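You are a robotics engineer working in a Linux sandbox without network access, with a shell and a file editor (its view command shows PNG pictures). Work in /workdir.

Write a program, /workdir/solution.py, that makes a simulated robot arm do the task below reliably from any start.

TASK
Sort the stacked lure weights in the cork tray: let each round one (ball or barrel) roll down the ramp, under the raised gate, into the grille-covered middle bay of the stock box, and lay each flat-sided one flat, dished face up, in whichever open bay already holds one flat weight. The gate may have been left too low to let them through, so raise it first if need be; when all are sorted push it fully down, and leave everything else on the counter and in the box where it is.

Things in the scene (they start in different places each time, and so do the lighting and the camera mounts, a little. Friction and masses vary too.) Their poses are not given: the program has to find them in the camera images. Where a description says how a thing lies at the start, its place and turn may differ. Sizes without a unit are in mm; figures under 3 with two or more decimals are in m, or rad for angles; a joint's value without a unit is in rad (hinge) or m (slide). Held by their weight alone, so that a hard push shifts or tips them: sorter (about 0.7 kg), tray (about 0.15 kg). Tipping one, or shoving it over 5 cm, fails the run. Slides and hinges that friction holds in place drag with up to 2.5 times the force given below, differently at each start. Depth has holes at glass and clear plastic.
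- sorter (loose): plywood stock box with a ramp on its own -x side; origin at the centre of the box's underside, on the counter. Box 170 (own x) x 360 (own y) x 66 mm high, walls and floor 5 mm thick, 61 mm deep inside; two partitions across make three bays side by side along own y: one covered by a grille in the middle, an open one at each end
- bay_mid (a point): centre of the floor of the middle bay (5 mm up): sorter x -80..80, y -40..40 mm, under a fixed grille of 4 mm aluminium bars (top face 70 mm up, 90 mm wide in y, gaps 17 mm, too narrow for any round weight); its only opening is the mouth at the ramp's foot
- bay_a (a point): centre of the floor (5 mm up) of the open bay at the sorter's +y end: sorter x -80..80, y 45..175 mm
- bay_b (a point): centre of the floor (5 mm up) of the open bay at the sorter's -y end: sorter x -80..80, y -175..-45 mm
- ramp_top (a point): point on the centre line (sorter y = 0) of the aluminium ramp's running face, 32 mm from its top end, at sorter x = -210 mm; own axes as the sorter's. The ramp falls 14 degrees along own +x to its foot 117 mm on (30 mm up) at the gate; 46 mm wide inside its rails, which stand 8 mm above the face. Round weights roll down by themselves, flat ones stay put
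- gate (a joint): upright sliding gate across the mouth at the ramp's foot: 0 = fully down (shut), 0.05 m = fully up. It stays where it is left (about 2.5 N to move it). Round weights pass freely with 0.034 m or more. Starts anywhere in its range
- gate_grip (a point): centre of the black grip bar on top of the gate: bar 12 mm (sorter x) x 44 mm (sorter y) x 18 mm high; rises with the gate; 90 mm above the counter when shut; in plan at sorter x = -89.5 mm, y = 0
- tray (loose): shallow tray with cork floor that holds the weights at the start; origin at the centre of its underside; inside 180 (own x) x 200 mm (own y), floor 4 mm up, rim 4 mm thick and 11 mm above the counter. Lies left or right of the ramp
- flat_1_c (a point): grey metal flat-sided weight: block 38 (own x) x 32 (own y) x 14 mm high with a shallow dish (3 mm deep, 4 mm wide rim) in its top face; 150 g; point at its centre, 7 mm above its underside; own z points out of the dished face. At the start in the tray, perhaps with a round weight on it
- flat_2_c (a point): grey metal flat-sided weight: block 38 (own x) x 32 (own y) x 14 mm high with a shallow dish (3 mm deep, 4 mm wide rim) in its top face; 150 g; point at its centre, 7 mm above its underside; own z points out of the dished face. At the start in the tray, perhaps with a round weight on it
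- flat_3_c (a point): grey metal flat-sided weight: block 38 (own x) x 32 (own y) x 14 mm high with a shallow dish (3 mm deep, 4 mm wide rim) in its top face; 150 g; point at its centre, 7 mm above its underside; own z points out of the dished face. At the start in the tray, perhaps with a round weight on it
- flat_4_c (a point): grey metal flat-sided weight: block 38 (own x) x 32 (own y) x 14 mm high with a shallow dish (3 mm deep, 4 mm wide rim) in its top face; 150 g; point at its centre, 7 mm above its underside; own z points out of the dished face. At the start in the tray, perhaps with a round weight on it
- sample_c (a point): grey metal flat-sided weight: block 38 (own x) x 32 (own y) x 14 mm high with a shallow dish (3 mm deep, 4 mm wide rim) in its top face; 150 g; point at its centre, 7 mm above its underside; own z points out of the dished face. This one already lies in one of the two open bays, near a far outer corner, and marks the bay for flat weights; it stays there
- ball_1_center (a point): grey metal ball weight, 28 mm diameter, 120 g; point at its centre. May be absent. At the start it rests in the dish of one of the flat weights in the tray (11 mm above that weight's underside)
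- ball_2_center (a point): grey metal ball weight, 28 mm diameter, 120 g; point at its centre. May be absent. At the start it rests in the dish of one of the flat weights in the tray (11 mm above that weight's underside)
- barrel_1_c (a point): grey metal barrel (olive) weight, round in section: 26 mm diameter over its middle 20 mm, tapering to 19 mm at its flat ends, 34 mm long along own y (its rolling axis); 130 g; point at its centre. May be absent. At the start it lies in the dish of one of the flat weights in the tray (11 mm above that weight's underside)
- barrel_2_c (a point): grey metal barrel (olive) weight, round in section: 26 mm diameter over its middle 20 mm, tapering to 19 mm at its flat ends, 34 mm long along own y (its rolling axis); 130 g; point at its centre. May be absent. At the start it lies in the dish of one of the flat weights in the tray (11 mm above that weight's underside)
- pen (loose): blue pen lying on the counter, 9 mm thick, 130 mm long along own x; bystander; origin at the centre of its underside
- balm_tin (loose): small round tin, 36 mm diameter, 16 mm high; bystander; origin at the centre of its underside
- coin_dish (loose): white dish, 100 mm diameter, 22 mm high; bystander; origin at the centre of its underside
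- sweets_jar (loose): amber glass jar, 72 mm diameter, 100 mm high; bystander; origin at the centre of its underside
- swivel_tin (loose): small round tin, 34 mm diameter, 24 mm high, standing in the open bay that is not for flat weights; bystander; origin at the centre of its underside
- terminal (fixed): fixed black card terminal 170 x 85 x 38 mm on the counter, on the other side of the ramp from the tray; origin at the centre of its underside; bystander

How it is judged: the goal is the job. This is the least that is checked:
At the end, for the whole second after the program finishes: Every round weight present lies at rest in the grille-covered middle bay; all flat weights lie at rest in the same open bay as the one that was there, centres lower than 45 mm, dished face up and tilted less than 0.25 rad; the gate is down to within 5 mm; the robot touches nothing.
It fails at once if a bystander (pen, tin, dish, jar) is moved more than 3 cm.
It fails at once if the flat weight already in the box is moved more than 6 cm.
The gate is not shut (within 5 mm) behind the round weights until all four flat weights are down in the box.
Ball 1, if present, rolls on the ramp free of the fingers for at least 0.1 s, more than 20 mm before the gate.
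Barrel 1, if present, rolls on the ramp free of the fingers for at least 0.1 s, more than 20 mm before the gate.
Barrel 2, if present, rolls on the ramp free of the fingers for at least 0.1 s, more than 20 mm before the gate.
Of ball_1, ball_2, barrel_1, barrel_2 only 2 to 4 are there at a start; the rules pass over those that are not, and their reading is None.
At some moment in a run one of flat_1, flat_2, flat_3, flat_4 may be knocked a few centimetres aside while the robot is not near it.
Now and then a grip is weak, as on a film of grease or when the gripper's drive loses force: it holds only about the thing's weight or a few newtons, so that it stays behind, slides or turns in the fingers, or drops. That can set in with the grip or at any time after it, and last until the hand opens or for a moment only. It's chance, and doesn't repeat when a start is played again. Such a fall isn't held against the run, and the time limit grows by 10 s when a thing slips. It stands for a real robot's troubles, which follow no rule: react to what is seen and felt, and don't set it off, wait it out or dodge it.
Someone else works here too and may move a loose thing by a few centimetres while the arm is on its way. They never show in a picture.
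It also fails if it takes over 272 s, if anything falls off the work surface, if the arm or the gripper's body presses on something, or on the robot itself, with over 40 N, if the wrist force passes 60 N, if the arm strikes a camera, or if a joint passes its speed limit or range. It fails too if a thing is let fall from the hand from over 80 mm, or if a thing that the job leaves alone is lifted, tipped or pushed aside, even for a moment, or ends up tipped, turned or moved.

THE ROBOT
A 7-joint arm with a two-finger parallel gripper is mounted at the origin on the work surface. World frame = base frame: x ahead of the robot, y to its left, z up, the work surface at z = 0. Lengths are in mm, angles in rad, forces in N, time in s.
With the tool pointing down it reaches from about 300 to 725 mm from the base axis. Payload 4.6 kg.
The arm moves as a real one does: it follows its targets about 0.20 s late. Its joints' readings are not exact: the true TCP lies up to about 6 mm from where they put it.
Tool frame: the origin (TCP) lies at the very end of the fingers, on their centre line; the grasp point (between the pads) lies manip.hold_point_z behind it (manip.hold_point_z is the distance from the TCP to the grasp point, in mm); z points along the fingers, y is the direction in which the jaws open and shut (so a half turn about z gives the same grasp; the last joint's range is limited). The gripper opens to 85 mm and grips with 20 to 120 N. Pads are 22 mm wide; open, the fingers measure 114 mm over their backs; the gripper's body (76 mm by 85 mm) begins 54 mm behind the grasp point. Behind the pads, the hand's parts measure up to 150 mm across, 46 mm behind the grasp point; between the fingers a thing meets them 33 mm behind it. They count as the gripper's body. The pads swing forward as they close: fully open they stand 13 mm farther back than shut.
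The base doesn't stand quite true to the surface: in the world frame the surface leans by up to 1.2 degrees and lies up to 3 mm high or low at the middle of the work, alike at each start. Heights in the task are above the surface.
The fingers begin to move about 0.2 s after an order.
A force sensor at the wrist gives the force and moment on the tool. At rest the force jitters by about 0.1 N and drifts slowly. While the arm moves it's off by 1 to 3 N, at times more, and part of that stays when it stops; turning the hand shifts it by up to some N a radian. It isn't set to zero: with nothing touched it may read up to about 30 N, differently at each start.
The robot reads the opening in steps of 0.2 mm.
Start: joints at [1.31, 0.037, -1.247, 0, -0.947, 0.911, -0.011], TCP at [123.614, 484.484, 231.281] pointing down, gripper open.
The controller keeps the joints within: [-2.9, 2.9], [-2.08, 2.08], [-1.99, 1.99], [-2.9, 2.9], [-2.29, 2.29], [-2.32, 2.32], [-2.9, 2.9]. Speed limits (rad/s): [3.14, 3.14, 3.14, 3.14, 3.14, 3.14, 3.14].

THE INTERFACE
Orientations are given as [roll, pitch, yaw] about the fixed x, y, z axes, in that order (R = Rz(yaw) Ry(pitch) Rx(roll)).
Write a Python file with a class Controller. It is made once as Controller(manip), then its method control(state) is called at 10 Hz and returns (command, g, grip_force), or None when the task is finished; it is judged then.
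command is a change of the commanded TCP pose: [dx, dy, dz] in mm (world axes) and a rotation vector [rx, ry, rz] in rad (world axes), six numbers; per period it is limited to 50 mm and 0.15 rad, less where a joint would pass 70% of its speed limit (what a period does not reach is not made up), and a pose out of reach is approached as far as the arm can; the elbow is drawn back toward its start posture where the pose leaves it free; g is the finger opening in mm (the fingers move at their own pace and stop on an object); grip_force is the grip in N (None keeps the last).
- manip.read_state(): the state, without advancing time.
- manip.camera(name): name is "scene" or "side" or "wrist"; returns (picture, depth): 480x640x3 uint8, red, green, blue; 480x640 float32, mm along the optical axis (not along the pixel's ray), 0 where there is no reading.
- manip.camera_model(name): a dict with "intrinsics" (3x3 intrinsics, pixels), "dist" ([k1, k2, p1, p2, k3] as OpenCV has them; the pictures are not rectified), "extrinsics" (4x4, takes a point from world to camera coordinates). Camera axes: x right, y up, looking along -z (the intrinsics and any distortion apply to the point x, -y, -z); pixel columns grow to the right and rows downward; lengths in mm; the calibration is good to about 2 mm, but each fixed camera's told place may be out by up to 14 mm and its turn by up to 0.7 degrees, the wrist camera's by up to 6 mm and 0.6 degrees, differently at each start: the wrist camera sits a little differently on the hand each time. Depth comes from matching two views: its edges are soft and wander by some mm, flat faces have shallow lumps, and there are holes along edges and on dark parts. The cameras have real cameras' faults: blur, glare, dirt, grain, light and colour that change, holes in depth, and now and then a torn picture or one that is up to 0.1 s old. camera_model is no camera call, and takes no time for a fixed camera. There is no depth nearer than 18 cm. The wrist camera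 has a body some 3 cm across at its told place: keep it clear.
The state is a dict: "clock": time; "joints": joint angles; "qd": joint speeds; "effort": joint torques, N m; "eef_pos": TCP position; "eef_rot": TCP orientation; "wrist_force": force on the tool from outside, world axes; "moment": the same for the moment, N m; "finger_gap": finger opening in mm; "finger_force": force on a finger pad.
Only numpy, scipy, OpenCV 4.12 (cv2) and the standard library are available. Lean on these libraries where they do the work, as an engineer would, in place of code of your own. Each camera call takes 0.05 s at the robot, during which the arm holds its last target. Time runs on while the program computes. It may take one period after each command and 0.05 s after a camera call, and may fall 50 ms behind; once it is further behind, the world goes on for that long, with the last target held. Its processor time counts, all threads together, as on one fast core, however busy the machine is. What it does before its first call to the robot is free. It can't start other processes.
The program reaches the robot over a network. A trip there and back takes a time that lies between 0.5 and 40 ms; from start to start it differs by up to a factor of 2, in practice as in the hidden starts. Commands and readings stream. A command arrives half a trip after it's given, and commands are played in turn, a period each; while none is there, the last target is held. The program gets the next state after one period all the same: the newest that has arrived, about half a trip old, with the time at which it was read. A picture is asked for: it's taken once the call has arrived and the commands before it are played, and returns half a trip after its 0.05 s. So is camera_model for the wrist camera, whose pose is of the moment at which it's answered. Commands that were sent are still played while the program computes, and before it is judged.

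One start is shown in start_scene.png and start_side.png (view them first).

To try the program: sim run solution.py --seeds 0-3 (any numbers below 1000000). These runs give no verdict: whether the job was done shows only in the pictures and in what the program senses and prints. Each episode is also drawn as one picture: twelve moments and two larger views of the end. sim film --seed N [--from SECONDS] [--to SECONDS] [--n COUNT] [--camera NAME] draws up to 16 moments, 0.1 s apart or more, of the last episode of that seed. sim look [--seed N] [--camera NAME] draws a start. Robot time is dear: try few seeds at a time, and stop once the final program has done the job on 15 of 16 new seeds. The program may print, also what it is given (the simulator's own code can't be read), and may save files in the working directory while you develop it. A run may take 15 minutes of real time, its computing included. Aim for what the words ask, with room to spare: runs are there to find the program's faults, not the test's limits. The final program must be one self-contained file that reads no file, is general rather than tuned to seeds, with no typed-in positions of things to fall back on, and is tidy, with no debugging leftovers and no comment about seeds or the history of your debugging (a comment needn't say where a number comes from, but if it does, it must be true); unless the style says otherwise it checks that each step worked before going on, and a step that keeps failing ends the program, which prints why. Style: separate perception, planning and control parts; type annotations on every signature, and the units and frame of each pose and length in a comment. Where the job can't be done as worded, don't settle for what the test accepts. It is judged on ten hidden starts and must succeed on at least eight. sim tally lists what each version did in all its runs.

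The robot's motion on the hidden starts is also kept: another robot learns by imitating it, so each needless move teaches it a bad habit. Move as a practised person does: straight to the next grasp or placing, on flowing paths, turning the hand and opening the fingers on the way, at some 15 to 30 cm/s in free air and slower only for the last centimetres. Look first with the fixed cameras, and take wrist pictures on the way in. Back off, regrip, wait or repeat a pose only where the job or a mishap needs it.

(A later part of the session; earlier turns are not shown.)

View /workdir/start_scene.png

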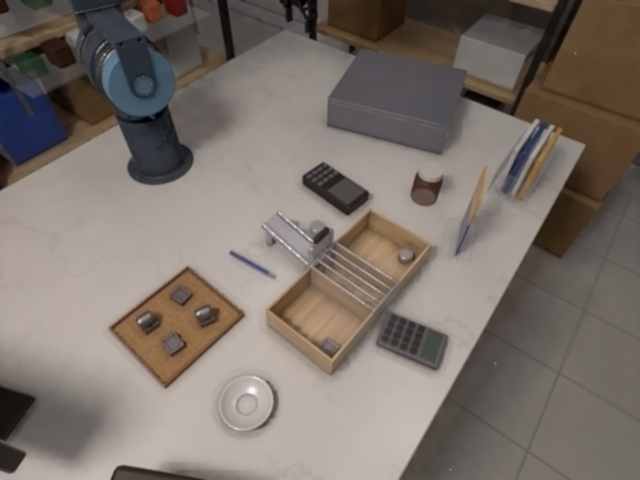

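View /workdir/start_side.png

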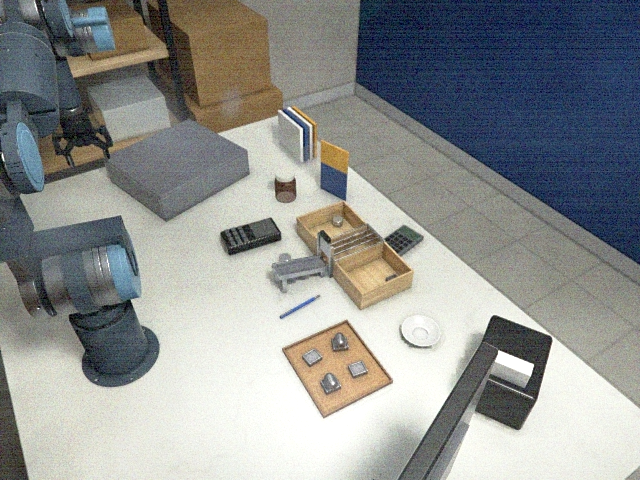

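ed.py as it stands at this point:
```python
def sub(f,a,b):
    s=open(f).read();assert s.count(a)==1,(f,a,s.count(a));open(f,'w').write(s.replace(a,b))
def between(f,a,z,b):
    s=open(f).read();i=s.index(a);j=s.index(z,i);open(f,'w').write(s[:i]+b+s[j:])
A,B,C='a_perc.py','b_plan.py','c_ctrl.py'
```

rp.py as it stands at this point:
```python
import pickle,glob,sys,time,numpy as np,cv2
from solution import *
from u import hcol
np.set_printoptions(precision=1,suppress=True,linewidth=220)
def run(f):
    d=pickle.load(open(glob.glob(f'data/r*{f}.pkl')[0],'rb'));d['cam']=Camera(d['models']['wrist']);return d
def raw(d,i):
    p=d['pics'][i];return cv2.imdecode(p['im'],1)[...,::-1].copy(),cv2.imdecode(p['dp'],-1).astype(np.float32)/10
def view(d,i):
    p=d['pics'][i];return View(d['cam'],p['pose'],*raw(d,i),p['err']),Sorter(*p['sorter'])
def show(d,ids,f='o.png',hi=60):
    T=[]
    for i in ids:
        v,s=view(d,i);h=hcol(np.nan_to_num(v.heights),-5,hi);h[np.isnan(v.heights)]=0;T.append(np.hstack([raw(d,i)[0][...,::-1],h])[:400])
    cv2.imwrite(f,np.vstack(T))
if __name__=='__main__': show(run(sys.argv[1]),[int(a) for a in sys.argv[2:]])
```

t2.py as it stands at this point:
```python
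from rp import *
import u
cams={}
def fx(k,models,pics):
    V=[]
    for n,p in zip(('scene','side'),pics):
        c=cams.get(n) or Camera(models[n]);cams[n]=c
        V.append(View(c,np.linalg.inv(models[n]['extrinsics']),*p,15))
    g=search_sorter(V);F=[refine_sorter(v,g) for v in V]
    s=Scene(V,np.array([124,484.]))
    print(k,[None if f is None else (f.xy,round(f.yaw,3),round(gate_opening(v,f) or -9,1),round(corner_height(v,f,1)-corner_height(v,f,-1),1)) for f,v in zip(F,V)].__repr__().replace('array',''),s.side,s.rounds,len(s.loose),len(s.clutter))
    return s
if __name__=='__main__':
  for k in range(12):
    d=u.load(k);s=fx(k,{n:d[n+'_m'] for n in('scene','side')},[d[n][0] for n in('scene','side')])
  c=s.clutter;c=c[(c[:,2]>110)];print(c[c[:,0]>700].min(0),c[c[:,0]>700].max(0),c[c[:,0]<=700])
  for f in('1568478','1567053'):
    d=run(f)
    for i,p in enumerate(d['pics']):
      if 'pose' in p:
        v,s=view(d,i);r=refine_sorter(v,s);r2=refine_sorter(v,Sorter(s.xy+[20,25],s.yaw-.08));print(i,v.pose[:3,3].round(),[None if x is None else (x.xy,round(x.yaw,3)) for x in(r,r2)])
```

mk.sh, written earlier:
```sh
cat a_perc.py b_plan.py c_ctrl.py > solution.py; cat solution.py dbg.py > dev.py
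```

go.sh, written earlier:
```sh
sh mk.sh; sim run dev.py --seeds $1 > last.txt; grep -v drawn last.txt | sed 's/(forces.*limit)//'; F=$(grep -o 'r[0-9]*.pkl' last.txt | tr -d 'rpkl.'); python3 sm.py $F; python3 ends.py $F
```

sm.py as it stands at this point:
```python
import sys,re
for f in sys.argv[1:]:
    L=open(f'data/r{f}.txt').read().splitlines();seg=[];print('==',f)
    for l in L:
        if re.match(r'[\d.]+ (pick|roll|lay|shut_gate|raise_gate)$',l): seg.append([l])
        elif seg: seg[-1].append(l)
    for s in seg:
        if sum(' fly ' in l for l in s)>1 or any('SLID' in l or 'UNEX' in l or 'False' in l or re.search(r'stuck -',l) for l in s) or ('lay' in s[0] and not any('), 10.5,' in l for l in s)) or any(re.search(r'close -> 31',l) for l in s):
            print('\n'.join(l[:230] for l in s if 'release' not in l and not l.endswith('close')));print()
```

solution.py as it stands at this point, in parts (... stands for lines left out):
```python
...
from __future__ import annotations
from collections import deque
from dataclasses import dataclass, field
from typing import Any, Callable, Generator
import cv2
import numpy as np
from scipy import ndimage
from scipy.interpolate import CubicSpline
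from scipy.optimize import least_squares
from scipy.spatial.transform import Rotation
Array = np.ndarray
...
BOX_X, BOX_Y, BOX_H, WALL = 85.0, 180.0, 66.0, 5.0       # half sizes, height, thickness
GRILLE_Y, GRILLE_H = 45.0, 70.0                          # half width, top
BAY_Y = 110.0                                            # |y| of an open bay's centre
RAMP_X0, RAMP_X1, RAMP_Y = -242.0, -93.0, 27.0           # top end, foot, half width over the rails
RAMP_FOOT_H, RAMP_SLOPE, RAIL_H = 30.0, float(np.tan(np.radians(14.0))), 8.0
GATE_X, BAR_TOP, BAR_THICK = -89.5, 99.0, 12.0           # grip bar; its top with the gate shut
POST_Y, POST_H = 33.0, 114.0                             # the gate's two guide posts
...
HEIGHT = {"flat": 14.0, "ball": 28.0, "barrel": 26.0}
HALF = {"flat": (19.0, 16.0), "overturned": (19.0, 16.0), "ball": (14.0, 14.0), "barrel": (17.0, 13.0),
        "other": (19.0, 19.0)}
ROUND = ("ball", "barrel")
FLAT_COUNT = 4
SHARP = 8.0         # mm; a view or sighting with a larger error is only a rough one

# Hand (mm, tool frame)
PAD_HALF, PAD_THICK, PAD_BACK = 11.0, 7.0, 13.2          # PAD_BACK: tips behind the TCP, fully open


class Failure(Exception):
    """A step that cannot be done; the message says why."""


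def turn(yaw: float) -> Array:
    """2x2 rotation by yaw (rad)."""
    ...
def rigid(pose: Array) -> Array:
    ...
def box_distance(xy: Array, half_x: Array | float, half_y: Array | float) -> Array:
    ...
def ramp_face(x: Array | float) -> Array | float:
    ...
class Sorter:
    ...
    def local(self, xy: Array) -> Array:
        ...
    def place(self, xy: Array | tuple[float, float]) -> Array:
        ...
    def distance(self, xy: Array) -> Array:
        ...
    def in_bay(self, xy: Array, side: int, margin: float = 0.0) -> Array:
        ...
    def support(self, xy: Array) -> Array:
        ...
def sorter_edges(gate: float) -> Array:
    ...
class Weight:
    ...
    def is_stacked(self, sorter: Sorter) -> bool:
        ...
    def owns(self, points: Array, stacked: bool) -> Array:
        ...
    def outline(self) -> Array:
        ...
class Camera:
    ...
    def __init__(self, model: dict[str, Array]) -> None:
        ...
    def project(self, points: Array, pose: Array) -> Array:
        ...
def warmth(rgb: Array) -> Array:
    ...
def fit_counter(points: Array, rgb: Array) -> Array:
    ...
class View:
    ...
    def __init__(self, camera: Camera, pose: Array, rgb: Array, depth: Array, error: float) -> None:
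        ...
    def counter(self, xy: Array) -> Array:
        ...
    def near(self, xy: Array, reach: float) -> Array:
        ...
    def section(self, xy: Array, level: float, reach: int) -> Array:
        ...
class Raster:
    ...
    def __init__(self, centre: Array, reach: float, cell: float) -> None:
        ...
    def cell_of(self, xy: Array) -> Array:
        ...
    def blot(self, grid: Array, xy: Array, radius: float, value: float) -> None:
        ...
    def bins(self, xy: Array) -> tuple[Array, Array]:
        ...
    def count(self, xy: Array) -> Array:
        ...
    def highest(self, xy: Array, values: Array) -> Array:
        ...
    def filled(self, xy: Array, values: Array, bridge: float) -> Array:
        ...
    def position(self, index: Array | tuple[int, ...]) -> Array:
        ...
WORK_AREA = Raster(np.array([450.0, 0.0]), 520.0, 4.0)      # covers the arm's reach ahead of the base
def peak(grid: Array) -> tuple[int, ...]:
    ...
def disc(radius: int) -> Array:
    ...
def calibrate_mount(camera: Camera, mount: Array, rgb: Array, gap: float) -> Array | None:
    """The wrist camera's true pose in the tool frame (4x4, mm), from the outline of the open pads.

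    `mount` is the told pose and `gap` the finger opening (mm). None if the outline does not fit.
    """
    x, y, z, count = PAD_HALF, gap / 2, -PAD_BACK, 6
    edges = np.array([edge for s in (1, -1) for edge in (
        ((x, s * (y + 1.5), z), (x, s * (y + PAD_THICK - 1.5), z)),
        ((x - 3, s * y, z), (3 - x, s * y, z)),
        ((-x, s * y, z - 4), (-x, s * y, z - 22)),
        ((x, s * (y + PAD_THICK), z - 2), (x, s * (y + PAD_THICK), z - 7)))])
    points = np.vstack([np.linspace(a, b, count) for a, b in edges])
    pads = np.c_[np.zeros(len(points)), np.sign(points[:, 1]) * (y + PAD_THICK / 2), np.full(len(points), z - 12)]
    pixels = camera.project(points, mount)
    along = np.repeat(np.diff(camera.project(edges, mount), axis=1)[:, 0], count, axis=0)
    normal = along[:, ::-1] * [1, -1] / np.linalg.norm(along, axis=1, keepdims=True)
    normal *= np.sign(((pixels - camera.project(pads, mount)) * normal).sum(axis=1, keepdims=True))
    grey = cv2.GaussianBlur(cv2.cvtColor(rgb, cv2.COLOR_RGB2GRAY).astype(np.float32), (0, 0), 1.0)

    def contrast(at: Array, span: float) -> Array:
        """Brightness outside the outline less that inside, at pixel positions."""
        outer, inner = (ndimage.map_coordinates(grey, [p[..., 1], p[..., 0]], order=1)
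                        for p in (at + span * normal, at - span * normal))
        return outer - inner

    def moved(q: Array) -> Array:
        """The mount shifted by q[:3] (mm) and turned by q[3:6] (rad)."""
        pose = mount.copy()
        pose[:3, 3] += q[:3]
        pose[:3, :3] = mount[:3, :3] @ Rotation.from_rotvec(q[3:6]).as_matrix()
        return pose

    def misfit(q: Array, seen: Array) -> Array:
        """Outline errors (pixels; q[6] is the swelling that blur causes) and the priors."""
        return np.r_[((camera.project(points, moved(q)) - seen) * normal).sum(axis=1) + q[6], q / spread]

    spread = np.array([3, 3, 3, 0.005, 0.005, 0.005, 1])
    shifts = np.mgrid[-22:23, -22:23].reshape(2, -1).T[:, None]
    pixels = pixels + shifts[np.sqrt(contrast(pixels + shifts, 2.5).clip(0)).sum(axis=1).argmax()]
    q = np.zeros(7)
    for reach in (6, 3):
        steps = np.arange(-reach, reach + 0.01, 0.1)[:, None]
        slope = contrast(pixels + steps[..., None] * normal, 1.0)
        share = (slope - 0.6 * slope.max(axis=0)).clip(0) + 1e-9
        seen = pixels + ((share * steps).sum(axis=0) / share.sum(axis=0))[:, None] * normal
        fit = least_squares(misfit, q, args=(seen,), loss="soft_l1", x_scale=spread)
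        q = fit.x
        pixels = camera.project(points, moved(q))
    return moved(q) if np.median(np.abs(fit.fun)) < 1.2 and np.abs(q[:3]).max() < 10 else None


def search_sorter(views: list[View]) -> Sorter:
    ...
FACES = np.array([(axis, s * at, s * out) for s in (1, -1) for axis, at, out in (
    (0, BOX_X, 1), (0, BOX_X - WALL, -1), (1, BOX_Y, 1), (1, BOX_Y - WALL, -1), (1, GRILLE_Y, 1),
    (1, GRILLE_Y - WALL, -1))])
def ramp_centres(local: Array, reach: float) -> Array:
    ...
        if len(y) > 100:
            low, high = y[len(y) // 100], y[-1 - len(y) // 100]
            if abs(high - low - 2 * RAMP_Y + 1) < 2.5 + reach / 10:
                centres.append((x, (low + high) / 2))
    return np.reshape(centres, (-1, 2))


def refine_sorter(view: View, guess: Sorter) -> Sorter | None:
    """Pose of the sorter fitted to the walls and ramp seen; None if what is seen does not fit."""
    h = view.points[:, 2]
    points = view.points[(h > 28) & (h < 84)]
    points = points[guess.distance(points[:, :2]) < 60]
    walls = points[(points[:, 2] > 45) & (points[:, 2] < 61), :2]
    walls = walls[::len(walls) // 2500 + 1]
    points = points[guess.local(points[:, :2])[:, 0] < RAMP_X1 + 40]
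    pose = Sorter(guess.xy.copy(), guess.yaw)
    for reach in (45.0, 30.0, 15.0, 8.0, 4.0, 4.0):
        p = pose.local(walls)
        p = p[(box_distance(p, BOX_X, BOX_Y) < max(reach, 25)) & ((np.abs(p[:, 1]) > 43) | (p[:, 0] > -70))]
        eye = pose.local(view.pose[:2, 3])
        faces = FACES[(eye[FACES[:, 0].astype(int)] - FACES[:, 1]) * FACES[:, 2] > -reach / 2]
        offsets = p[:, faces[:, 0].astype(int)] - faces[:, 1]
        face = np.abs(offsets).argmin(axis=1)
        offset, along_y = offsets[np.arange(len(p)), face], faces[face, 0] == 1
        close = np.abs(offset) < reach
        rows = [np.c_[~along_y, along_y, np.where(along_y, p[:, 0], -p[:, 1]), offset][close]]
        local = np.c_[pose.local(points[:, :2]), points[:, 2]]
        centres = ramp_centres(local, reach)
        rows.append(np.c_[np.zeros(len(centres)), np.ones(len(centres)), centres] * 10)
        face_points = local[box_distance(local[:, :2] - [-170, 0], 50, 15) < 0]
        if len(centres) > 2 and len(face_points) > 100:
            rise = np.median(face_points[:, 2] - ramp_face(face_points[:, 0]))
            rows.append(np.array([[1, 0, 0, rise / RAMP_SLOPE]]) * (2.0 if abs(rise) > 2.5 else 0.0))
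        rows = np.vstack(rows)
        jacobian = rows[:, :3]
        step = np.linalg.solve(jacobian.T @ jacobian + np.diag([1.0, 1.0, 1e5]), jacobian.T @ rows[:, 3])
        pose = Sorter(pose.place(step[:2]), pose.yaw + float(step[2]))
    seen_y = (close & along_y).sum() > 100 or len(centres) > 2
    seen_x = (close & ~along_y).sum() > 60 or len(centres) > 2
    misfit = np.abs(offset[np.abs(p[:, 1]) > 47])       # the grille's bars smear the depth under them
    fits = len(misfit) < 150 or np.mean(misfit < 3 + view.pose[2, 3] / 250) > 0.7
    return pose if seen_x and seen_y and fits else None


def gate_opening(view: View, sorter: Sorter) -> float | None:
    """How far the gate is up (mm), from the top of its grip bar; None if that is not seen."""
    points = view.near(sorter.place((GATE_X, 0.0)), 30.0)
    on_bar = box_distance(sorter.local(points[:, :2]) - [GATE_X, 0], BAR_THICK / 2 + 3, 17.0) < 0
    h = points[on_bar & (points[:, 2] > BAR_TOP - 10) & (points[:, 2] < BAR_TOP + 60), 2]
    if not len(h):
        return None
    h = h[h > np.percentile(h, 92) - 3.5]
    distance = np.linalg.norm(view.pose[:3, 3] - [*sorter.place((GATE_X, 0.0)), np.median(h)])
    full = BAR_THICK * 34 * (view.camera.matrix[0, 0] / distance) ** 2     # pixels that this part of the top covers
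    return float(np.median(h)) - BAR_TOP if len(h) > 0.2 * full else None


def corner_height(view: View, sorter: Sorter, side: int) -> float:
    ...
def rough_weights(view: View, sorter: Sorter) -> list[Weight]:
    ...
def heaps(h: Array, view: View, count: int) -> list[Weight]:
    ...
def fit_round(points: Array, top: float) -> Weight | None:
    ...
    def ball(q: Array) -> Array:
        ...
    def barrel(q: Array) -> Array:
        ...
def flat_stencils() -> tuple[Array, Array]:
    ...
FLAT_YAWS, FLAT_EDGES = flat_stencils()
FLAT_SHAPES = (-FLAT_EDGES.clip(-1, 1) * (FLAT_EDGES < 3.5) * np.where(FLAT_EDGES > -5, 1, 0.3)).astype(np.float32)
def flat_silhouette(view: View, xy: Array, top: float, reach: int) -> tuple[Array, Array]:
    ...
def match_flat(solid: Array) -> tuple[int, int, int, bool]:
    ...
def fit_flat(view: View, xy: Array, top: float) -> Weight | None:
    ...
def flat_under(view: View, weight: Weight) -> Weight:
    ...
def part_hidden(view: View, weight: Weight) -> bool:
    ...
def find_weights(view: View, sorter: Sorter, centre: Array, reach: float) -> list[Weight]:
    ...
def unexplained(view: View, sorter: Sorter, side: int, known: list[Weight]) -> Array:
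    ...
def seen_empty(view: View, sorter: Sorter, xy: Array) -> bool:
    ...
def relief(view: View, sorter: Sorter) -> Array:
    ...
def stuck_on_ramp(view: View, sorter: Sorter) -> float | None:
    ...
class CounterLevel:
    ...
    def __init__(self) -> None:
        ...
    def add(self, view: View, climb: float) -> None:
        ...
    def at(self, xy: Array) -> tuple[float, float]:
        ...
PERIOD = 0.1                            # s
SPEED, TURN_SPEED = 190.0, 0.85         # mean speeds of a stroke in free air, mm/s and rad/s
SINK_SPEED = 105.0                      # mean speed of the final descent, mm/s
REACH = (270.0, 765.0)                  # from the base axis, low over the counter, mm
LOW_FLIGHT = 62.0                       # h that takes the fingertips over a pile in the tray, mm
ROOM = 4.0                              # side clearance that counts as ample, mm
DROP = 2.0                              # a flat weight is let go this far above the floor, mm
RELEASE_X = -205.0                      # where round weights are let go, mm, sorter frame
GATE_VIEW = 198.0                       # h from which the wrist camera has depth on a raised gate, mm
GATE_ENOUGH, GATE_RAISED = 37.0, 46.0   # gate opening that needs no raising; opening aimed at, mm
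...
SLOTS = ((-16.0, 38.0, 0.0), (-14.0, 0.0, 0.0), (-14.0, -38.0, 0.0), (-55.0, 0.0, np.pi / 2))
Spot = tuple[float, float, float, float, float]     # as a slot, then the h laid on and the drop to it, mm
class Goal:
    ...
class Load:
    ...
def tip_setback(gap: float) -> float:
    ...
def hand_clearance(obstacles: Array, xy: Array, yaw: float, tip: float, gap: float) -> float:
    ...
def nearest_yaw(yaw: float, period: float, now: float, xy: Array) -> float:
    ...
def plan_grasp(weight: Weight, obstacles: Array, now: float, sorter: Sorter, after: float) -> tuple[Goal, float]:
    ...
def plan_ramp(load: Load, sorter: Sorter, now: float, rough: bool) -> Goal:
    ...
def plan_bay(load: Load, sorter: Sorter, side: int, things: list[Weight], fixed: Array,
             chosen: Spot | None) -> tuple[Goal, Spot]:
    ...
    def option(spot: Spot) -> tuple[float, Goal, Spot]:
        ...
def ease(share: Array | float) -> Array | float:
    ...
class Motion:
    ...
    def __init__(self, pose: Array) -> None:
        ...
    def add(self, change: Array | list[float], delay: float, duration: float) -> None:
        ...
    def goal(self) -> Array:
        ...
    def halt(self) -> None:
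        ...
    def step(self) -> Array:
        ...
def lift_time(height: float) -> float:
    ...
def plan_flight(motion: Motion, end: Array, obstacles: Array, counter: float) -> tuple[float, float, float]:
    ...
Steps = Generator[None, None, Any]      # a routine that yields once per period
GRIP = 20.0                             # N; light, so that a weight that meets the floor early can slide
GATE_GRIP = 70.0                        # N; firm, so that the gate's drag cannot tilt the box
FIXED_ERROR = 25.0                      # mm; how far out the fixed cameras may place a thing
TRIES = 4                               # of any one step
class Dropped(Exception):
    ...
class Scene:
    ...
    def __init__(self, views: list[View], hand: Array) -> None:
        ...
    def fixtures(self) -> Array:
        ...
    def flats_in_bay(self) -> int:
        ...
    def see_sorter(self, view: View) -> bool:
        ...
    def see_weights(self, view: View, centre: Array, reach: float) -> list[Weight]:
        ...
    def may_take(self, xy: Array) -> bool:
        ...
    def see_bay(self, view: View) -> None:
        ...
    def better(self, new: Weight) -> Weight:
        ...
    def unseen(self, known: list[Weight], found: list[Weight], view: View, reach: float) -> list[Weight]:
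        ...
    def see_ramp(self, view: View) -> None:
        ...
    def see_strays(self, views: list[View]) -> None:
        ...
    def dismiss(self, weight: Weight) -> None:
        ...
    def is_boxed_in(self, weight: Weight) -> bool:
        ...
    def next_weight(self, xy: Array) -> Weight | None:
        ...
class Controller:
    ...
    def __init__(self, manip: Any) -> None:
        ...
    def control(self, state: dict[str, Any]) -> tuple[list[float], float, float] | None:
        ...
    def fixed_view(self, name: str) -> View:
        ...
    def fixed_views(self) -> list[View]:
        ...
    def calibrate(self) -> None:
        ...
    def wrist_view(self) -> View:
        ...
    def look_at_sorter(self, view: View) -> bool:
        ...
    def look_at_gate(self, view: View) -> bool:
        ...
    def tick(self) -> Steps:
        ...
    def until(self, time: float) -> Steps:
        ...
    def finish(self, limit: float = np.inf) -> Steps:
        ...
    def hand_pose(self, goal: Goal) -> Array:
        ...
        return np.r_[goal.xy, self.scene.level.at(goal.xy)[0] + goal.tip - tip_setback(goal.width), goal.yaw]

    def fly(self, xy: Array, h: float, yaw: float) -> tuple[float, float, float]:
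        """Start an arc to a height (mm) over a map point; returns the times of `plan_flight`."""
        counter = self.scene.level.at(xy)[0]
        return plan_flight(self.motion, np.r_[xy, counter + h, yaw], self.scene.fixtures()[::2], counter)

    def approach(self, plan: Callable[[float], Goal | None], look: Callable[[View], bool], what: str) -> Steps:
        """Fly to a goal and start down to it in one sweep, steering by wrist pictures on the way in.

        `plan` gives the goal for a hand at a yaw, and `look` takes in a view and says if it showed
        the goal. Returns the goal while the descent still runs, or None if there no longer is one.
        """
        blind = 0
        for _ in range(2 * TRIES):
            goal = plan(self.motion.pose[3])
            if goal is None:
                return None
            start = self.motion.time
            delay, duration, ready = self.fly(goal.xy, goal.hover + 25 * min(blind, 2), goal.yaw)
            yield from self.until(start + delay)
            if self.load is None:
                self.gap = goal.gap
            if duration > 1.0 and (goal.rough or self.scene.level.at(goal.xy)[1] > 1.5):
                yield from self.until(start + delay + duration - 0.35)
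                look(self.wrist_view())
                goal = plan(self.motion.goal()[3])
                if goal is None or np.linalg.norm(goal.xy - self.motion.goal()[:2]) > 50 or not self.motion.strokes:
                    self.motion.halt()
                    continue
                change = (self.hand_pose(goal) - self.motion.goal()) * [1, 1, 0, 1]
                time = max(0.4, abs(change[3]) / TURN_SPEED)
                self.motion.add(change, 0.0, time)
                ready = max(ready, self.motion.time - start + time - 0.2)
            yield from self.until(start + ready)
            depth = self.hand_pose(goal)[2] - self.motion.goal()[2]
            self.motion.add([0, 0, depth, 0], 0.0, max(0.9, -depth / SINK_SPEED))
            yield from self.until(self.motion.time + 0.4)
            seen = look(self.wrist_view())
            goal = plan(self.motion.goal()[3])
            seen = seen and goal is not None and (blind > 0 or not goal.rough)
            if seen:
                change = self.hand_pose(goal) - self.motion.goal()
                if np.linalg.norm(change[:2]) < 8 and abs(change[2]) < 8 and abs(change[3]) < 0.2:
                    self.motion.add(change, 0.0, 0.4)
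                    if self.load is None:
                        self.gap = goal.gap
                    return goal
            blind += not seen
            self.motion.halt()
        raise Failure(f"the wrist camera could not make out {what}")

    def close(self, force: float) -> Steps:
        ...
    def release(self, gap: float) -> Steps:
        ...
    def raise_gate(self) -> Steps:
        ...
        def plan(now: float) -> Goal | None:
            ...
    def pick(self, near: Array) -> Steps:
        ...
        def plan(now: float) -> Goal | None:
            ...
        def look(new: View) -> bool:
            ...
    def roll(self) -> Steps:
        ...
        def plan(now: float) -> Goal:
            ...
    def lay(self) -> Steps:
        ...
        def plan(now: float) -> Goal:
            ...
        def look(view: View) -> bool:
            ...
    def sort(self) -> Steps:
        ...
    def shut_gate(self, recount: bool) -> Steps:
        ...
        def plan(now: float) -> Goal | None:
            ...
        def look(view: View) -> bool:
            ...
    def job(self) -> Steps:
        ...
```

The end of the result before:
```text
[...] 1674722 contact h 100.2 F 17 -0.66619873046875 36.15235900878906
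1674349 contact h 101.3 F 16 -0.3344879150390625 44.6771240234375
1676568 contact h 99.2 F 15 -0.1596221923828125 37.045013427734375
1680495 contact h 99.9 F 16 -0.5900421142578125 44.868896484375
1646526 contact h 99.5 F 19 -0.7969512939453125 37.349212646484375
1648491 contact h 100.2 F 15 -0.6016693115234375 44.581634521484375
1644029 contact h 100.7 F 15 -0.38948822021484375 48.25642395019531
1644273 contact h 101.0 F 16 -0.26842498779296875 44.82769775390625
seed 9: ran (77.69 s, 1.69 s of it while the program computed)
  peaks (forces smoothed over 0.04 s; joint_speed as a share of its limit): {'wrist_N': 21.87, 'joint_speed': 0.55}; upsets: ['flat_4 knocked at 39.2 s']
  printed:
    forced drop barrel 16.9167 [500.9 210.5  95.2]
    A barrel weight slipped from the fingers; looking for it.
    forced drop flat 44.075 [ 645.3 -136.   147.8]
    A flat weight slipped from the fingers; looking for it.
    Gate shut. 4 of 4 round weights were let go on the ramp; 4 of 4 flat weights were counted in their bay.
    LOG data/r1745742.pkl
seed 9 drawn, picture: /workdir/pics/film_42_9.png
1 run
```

```bash
cd /workdir; python3 - <<'E'
from ed import *
sub(A,'''# PAD_BACK: tips behind the TCP, fully open
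''','''# PAD_BACK: tips behind the TCP, fully open
OUTLINE_SHIFT = (-0.7, 0.0, -1.3)    # of the pads as pictured from that box; measured by touch and opposite views
''')
sub(A,"((x, s * (y + PAD_THICK), z - 2), (x, s * (y + PAD_THICK), z - 7)))])","((x, s * (y + PAD_THICK), z - 2), (x, s * (y + PAD_THICK), z - 7)))]) + OUTLINE_SHIFT")
E
sh go.sh 14-17; cat > prof.py <<'E'
from rp import *
im=np.full((300*len(sys.argv[1:]),1800,3),255,np.uint8)
for k,f in enumerate(sys.argv[1:]):
    d=run(f);L=d['log'];t=np.array([s['clock'] for s,_,_ in L]);p=np.array([s['eef_pos'] for s,_,_ in L]);v=np.linalg.norm(np.diff(p,axis=0),axis=1)/np.diff(t)
    y0=300*k+290
    for g in(0,150,300):cv2.line(im,(0,y0-int(g*.75)),(1800,y0-int(g*.75)),(200,200,200))
    for T,Y,c in((t[1:],v,(0,0,220)),(t,p[:,2],(200,0,0)),(t,[abs(c[3])*60 for _,c,_ in L],(0,160,0))):cv2.polylines(im,[np.c_[T*27,y0-np.array(Y)*.75].astype(np.int32)],False,c)
    i=[k for k,p in enumerate(d['pics']) if 'pose' in p];vw,s=view(d,i[-1]);z=min(L[-25:],key=lambda l:l[0]['eef_pos'][2])[0]['eef_pos'];print(f,'contact h %.1f'%(z[2]-vw.counter(z[:2])),'vmax',v.max())
cv2.imwrite('o2.png',im)
E
python3 prof.py $(grep -o 'r[0-9]*.pkl' last.txt | tr -d 'rpkl.')
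```

View /workdir/o2.png

```text
seed 14: ran (75.78 s, 1.06 s of it while the program computed)
  peaks : {'wrist_N': 23.68, 'joint_speed': 0.58}; upsets: ['flat_4 knocked at 50.9 s']
  printed:
    Gate shut. 4 of 4 round weights were let go on the ramp; 4 of 4 flat weights were counted in their bay.
    LOG data/r1761815.pkl
seed 15: ran (58.42 s, 1.07 s of it while the program computed)
  peaks : {'wrist_N': 24.96, 'joint_speed': 0.53}; upsets: ['flat_3 knocked at 39.6 s']
  printed:
    A flat weight slipped from the fingers; looking for it.
    Gate shut. 3 of 3 round weights were let go on the ramp; 4 of 4 flat weights were counted in their bay.
    LOG data/r1759789.pkl
seed 16: ran (67.25 s, 0.62 s of it while the program computed)
  peaks : {'wrist_N': 23.56, 'joint_speed': 0.55}
  printed:
    Gate shut. 4 of 4 round weights were let go on the ramp; 4 of 4 flat weights were counted in their bay.
    LOG data/r1760631.pkl
seed 17: ran (49.98 s, 0.81 s of it while the program computed)
  peaks : {'wrist_N': 21.8, 'joint_speed': 0.53}
  printed:
    Stopped: the wrist camera could not make out the bay.
    LOG data/r1759081.pkl
4 run
== 1761815
44.4 lay
44.4   fly [ 649.1 -128.3] 135 -1.53 [0.2 2.5 2.5]
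47.3   pic 24 [ 647.8 -126.4  120.9] err 1.8 dz -0.0 (1.3)
47.3   sorter None
47.3   fly [ 649.1 -128.3] 160 -1.53 [0.  0.3 0.4]
48.2   pic 25 [ 649.3 -128.2  143.9] err 0.7 dz 0.0 (1.3)
48.2   sorter (array([657.3, -18.3]), 0.049)
48.2   found 39ms flat[ 713.7 -164.1]/96/18.8/e1 flat[ 648.7 -166.1]/3/18.6/e1
48.2   approach -> (array([ 648.7, -128.8]), 10.5, -1.52, 43.49)

54.0 lay
54.0   fly [646.9 -90.8] 135 -1.52 [0.2 2.5 2.6]
57.0   pic 27 [646.7 -89.5 120.2] err 1.2 dz -0.0 (1.1)
57.0   sorter (array([657.5, -18.4]), 0.047)
57.0   found 56ms flat[ 617.6 -100.3]/3/18.7/e2 flat[ 713.6 -165.3]/96/18.9/e2 flat[ 648.6 -166.3]/3/18.7/e1
57.0   fly [ 678.6 -127.5] 135 -1.52 [0.  0.6 0.4]
58.0   pic 28 [ 676.6 -125.3  117.1] err 1.7 dz -0.1 (1.0)
58.0   sorter (array([657.7, -18. ]), 0.048)
58.0   found 47ms flat[617.9 -99.9]/3/18.7/e3 flat[ 713.9 -164.9]/99/18.7/e2 flat[ 648.9 -165.9]/3/18.7/e2
58.0   approach -> (array([ 678.9, -127.1]), 10.5, -1.52, 43.49)

== 1759789
0.0 raise_gate
0.0   fly [581.3  32. ] 198 1.5 [0.  3.4 3.2]
3.4   pic 3 [546.   66.4 199. ] err 8.3 dz -5.6 (3.3)
3.4   sorter (array([676.1,  13.4]), -0.069)
3.4   gate 16.966270446777344
4.0   pic 4 [585.9  21.6 187.5] err 1.7 dz 0.5 (0.9)
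4.0   sorter (array([668.8,  21. ]), -0.068)
4.0   gate 17.116455078125
4.0   fly [579.5  27.1] 198 1.5 [0.  0.4 0.3]
4.8   pic 5 [580.1  26.9 179.7] err 0.9 dz -0.5 (0.9)
4.8   sorter (array([668.9,  20.8]), -0.069)
4.8   gate 17.092308044433594
4.8   approach -> (array([579.6,  27. ]), 101.1, 1.5, 34.0)
6.0   close -> 9.943
7.8   pic 6 [580.4  27.2 182.7] err 0.6 dz -0.4 (0.9)
7.8   sorter (array([666.5,  20.4]), -0.073)
7.8   gate 45.304168701171875
7.8   approach -> None

33.4 lay
33.4   fly [662.  131.6] 135 1.5 [0.3 0.9 1. ]
33.6   SLID 37.816 7.492625378072262

== 1760631
== 1759081
40.0 lay
40.0   fly [641.  -82.9] 135 -1.6 [0.3 1.8 1.9]
42.3   pic 23 [640.7 -81.1 120.9] err 1.4 dz -0.7 (1.3)
42.3   sorter None
42.3   fly [641.  -82.9] 160 -1.6 [0.  0.3 0.4]
43.1   pic 24 [641.2 -82.8 144.5] err 0.7 dz -0.7 (1.2)
43.1   sorter None
43.1   fly [644. -86.] 185 -1.57 [0.  0.3 0.4]
44.1   pic 27 [644.2 -85.9 170.5] err 0.7 dz -0.5 (1.0)
44.1   sorter None
44.1   fly [644. -86.] 185 -1.57 [0.  0.3 0.3]
44.9   pic 28 [644.2 -85.9 170.9] err 0.6 dz 0.1 (1.0)
44.9   sorter None
44.9   fly [644. -86.] 185 -1.57 [0.  0.3 0.3]
45.8   pic 31 [644.4 -85.9 171.2] err 0.6 dz -0.4 (1.0)
45.8   sorter None
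45.8   fly [644. -86.] 185 -1.57 [0.  0.3 0.3]
46.5   pic 32 [644.3 -85.9 171. ] err 0.6 dz -0.4 (1.0)
46.5   sorter None
46.5   fly [644. -86.] 185 -1.57 [0.  0.3 0.3]
47.5   pic 35 [644.3 -85.9 171. ] err 0.6 dz 0.2 (1.0)
47.5   sorter None
47.5   fly [644. -86.] 185 -1.57 [0.  0.3 0.3]
48.2   pic 36 [644.3 -85.9 171. ] err 0.6 dz -0.3 (1.0)
48.2   sorter None

1761815 contact h 98.6 vmax 296.12843281801054
1759789 contact h 99.0 vmax 295.50699328817956
1760631 contact h 99.3 vmax 307.46438647680606
1759081 contact h 163.3 vmax 295.1762214199903
```

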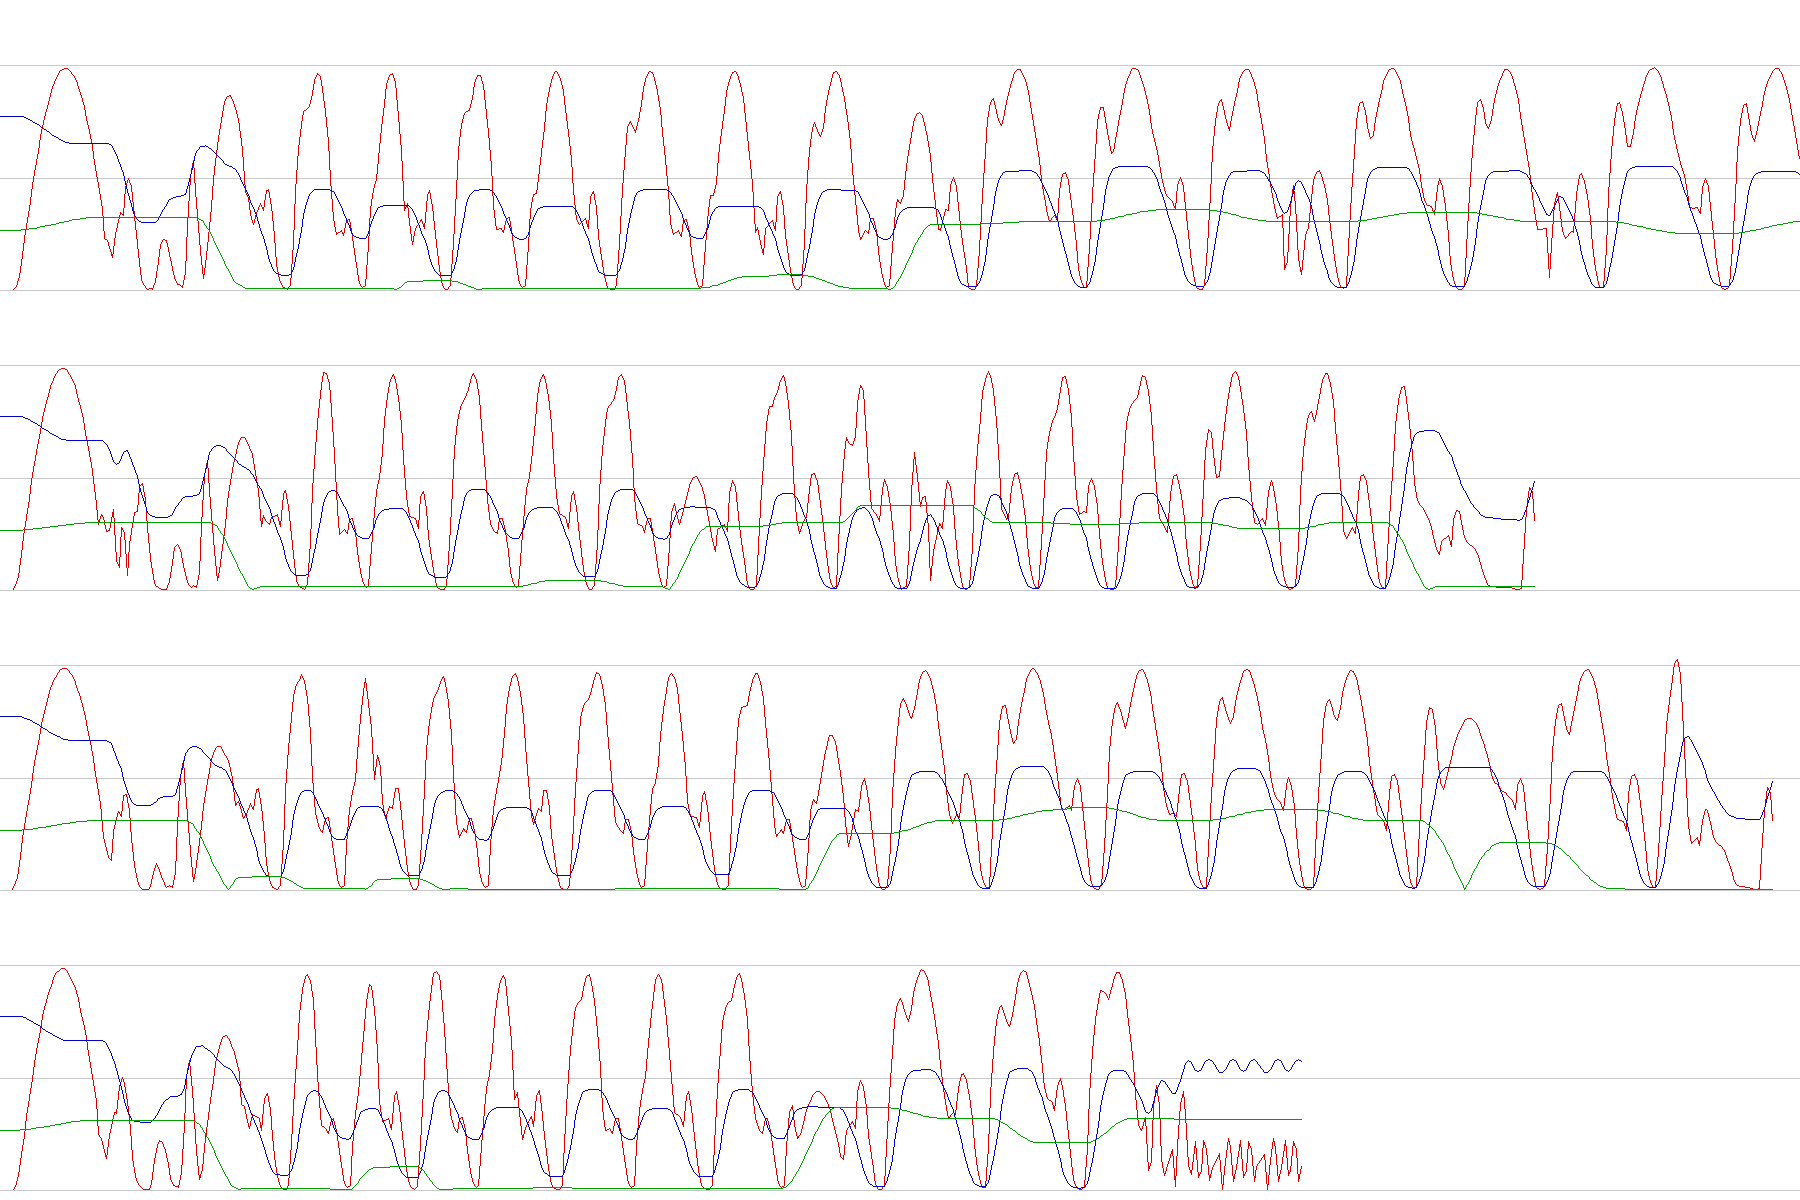

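```bash
cd /workdir; python3 - <<'E'
from rp import *
T=[]
for f,i in(('1759081',23),('1759081',27),('1761815',24)):
  d=run(f);v,s=view(d,i);p=v.points[(v.points[:,2]>45)&(v.points[:,2]<61)];L=s.local(p[:,:2]);im=np.zeros((400,800,3),np.uint8)
  k=(abs(L[:,0])<125)&(abs(L[:,1])<240);im[(200-1.5*L[k,0]).astype(int),(400-1.5*L[k,1]).astype(int)]=255;T.append(np.hstack([im,raw(d,i)[0][:400,:,::-1]]));print(s.local(v.pose[:2,3]),refine_sorter(v,s))
cv2.imwrite('o.png',np.vstack(T))
E
```

View /workdir/o.png

```text
[  -4.1 -188. ] None
[  -4.  -189.5] None
[  -2.9 -193.9] None
```

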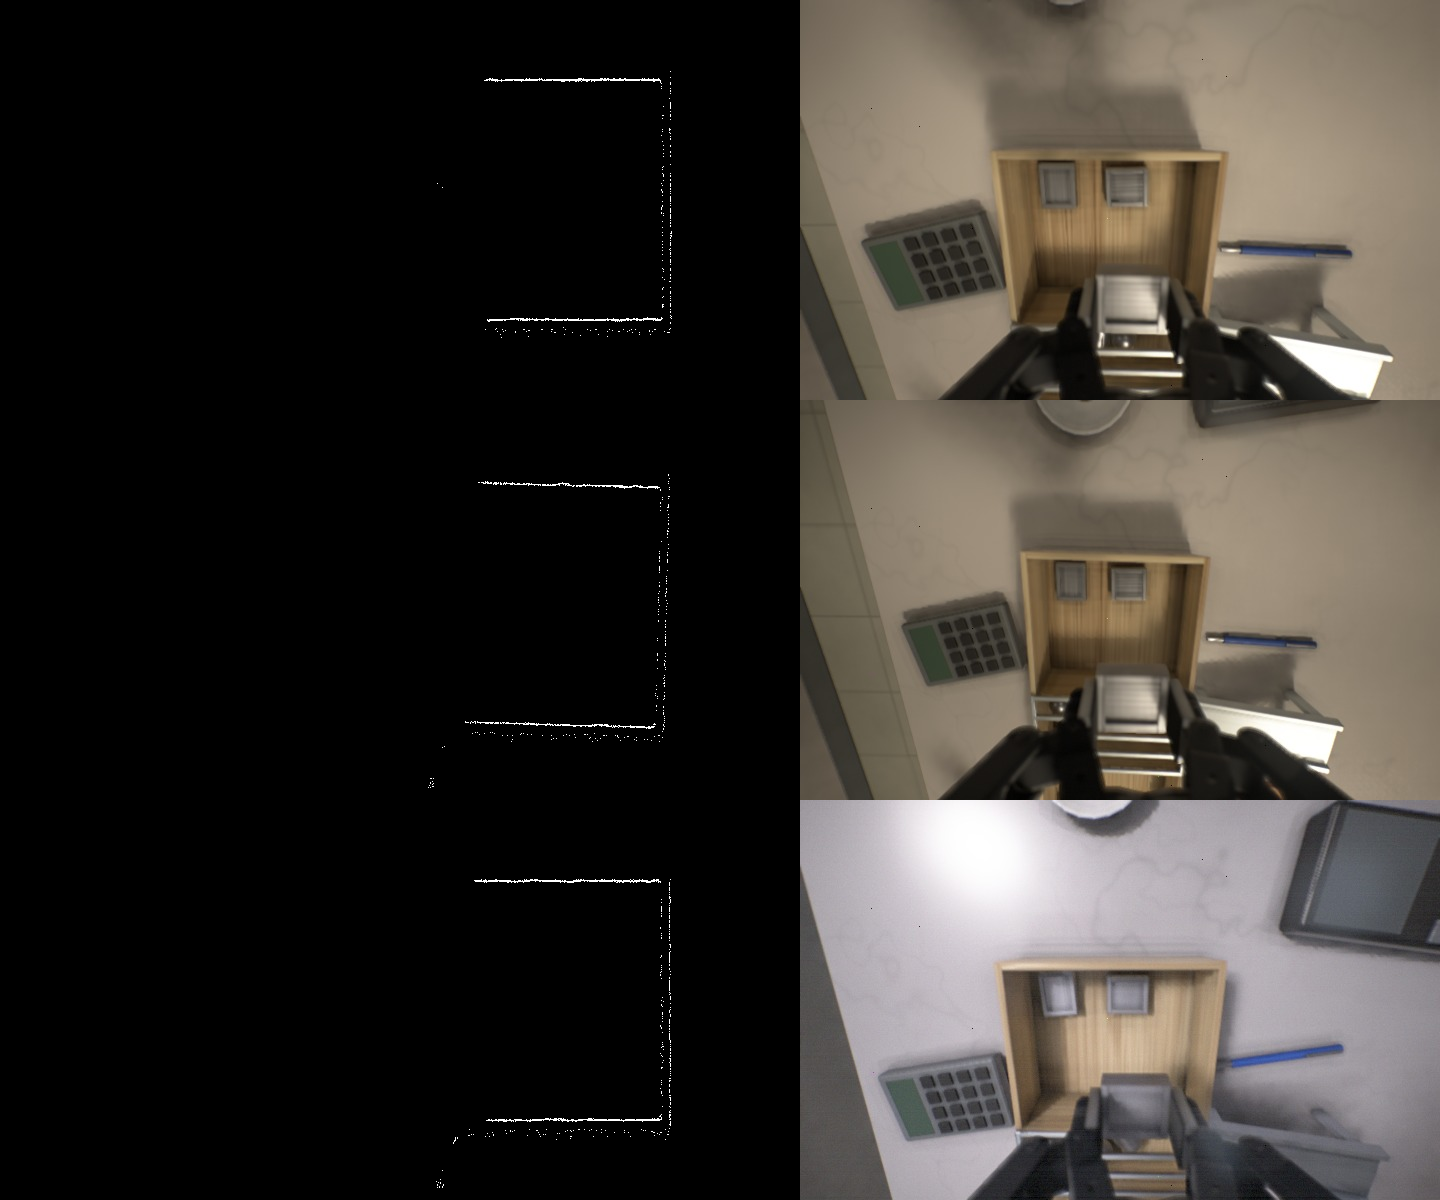

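```bash
cd /workdir; python3 - <<'E'
from ed import *
between(A,"def refine_sorter","def gate_opening",'''def refine_sorter(view: View, guess: Sorter) -> Sorter | None:
    """Pose of the sorter fitted to the walls and ramp seen; None if what is seen does not fit.

    Each row of the fit ties a small change of x, y and yaw (sorter axes) to one measured offset (mm).
    """
    h = view.points[:, 2]
    points = view.points[(h > 28) & (h < 84)]
    points = points[guess.distance(points[:, :2]) < 60]
    walls, tops = (points[(points[:, 2] > low) & (points[:, 2] < high), :2] for low, high in ((45, 61), (45, 69)))
    walls, tops = walls[::len(walls) // 2500 + 1], tops[::len(tops) // 4000 + 1]
    points = points[guess.local(points[:, :2])[:, 0] < RAMP_X1 + 40]
    pose = Sorter(guess.xy.copy(), guess.yaw)
    for reach in (45.0, 30.0, 15.0, 8.0, 4.0, 4.0):
        eye = pose.local(view.pose[:2, 3])
        # Points on the upright faces that are turned to the camera
        p = pose.local(walls)
        p = p[(box_distance(p, BOX_X, BOX_Y) < max(reach, 25)) & ((np.abs(p[:, 1]) > 43) | (p[:, 0] > -70))]
        faces = FACES[(eye[FACES[:, 0].astype(int)] - FACES[:, 1]) * FACES[:, 2] > -reach / 2]
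        offsets = p[:, faces[:, 0].astype(int)] - faces[:, 1]
        face = np.abs(offsets).argmin(axis=1)
        offset, along_y = offsets[np.arange(len(p)), face], faces[face, 0] == 1
        rows = [np.c_[~along_y, along_y, np.where(along_y, p[:, 0], -p[:, 1]), offset][np.abs(offset) < reach]]
        # An end wall right under the camera shows only its top
        end = np.sign(eye[1]) * (BOX_Y - WALL / 2)
        if abs(eye[1] - end) < 25:
            top = pose.local(tops) - [0, end]
            top = top[box_distance(top, 60, reach + 2) < 0]
            rows.append(np.c_[np.zeros(len(top)), np.ones(len(top)), top])
        # The ramp's centre line, and its height, which tells how far along it the points lie
        local = np.c_[pose.local(points[:, :2]), points[:, 2]]
        centres = ramp_centres(local, reach)
        rows.append(np.c_[np.zeros(len(centres)), np.ones(len(centres)), centres] * 10)
        running = local[box_distance(local[:, :2] - [-170, 0], 50, 15) < 0]
        rise = np.median(running[:, 2] - ramp_face(running[:, 0])) if len(centres) > 2 and len(running) else 0.0
        rows.append(np.array([[1, 0, 0, rise / RAMP_SLOPE]]) * (2.0 if abs(rise) > 2.5 else 0.0))
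        rows = np.vstack(rows)
        normal = rows[:, :3].T @ rows[:, :3]
        step = np.linalg.solve(normal + np.diag([1.0, 1.0, 1e5]), rows[:, :3].T @ rows[:, 3])
        pose = Sorter(pose.place(step[:2]), pose.yaw + float(step[2]))
    held = len(centres) > 2 or normal[0, 0] > 60 and normal[1, 1] > 60
    misfit = np.abs(offset[np.abs(p[:, 1]) > 47])       # the grille's bars smear the depth under them
    fits = len(misfit) < 150 or np.mean(misfit < 3 + view.pose[2, 3] / 250) > 0.7
    return pose if held and fits else None


''')
between(C,"            depth = self.hand_pose(goal)[2]","            yield from self.until(self.motion.time + 0.4)","            self.sink(goal, 0.0)\n")
between(C,"            if seen:\n                change","            blind +=",'''            if seen and self.steer(goal):
                if self.load is None:
                    self.gap = goal.gap
                return goal
''')
sub(C,'''    def approach(''','''    def sink(self, goal: Goal, delay: float) -> None:
        """Start the last descent to a goal in `delay` s."""
        depth = self.motion.goal()[2] - self.hand_pose(goal)[2]
        self.motion.add([0, 0, -depth, 0], delay, max(0.9, depth / SINK_SPEED))

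    def steer(self, goal: Goal) -> bool:
        """Bend the running descent to a corrected goal, easing off if need be; False if that is too far."""
        change = self.hand_pose(goal) - self.motion.goal()
        aside, turned = np.linalg.norm(change[:2]), abs(change[3])
        if aside > 20 or turned > 0.35 or abs(change[2]) > 15:
            return False
        if aside < 7 and turned < 0.2 and abs(change[2]) < 8:
            self.motion.add(change, 0.0, 0.4)
        else:
            self.motion.halt()
            self.motion.add((self.hand_pose(goal) - self.motion.pose) * [1, 1, 0, 1], 0.0, 0.4)
            self.sink(goal, 0.1)
        return True

    def approach(''')
E
sh mk.sh; cat > t6.py <<'E'
from rp import *
import re,os
n=0;E=[];miss=[];cap=0
for fn in sorted(glob.glob('data/r1[67]*.pkl'))[4:]:
    f=os.path.basename(fn)[1:-4];d=run(f);L=open(fn[:-3]+'txt').read().splitlines()
    ids=[];mode=''
    for l in L:
        m=re.match(r'[\d.]+ (pick|roll|lay|shut_gate|raise_gate)$',l);mode=m[1] if m else mode
        m=re.search(r'pic (\d+)',l)
        if m and mode!='pick' and d['pics'][int(m[1])]['err']<4: ids.append(int(m[1]))
    R=[]
    for i in ids:
        v,s=view(d,i);r=refine_sorter(v,s);n+=1
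        if r is None: miss.append((f,i));continue
        R.append((i,*r.xy,r.yaw*100))
        if n%4==0:
            a=np.random.rand()*6.28;r2=refine_sorter(v,Sorter(r.xy+35*np.array([np.cos(a),np.sin(a)]),r.yaw+np.random.uniform(-.1,.1)))
            if r2 is None or np.linalg.norm(r2.xy-r.xy)>2: print('  capture',f,i,r2 and r2.xy-r.xy)
    if R: R=np.array(R);e=R[:,1:]-np.median(R[:,1:],0);print(f,len(R),np.abs(e).max(0),R[np.abs(e).argmax(0),0])
print(n,miss)
E
OMP_NUM_THREADS=1 python3 t6.py; python3 t2.py | head -12 | cut -c1-150
```

```text
1644029 9 [1.2 0.8 0.5] [ 5.  5. 12.]
1644273 10 [1.9 1.1 0.3] [5. 4. 4.]
1646526 11 [1.5 1.4 0.6] [ 5. 20. 22.]
1648491 12 [1.8 0.6 0.8] [ 5. 18. 20.]
1665627 11 [1.2 1.2 0.5] [ 8. 25. 22.]
1665670 11 [1.  1.4 0.3] [ 8. 23. 25.]
1668219 12 [1.9 0.7 0.6] [ 5.  4. 24.]
1669418 12 [1.9 2.4 0.8] [32.  4. 24.]
1674349 10 [0.9 1.9 0.4] [ 5. 22. 19.]
1674722 8 [1.2 0.7 0.6] [ 5. 14. 17.]
1676568 8 [1.4 1.4 0.6] [15. 19. 15.]
1680495 12 [1.9 1.9 0.7] [ 5.  5. 24.]
1697796 8 [1.1 0.8 0.5] [ 6.  9. 19.]
  capture 1698291 24 None
1698291 8 [2.4 2.  0.8] [10. 10. 24.]
1714622 9 [1.3 1.5 0.7] [27. 12. 20.]
1714693 10 [2.3 3.1 0.4] [15. 29. 26.]
1715493 11 [1.1 1.4 0.6] [ 8. 26. 23.]
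1745742 13 [1.7 2.6 0.5] [36.  4. 27.]
1759081 15 [1.1 0.8 0.6] [5. 8. 5.]
1759789 12 [1.5 0.9 0.4] [ 6. 12.  6.]
1760631 12 [2.3 0.5 0.5] [ 8. 23. 25.]
1761815 14 [2.6 1.1 0.7] [ 5.  4. 30.]
238 []
0 [(([631.9, -27.1]), -0.073, 39.2, 9.3), (([630.5, -22.1]), -0.061, 35.0, 5.0)] -1 4 4 812
1 [(([676.3,   0.6]), 0.065, 41.6, -11.9), (([674.6,  -8.7]), 0.06, 38.4, -9.7)] 1 2 4 807
2 [(([ 619.7, -102.6]), -0.06, 37.5, -10.1), (([637.9, -99.5]), -0.052, 33.4, -8.4)] 1 4 4 821
3 [(([654.6,  -9.1]), 0.017, 29.8, -10.6), (([663.3, -15. ]), 0.007, 26.2, -9.5)] 1 3 4 875
4 [(([625.3,  70.7]), -0.05, 46.2, 10.0), (([628.4,  71.3]), -0.052, 43.5, 6.4)] -1 2 4 759
5 [(([670. , -77.6]), -0.023, 12.3, -11.3), (([667.2, -69.2]), -0.019, 6.2, -9.5)] 1 2 4 829
6 [(([671.6,  -7.5]), -0.01, 2.6, 9.6), (([681. ,  -2.5]), -0.024, 1.4, 2.2)] -1 4 4 747
7 [(([625.2,  22.9]), -0.041, 18.2, 10.3), (([624.6,  30.3]), -0.036, 16.5, 1.5)] -1 3 4 767
8 [(([653.9,  38. ]), 0.041, 22.6, -12.2), (([639. ,  27.7]), 0.03, 19.6, -5.8)] 1 3 4 918
9 [(([667.7,  -9.8]), 0.038, 1.6, 9.2), (([663.6,   0.6]), 0.045, 1.2, 5.1)] -1 4 4 706
10 [(([643.1, -71.2]), -0.056, 37.0, -10.6), (([633.5, -62.9]), -0.044, 33.0, -9.5)] 1 2 4 730
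11 [(([622.6, -88.5]), -0.062, 15.0, -11.8), (([634. , -77.1]), -0.057, 14.6, -11.1)] 1 2 4 835
```

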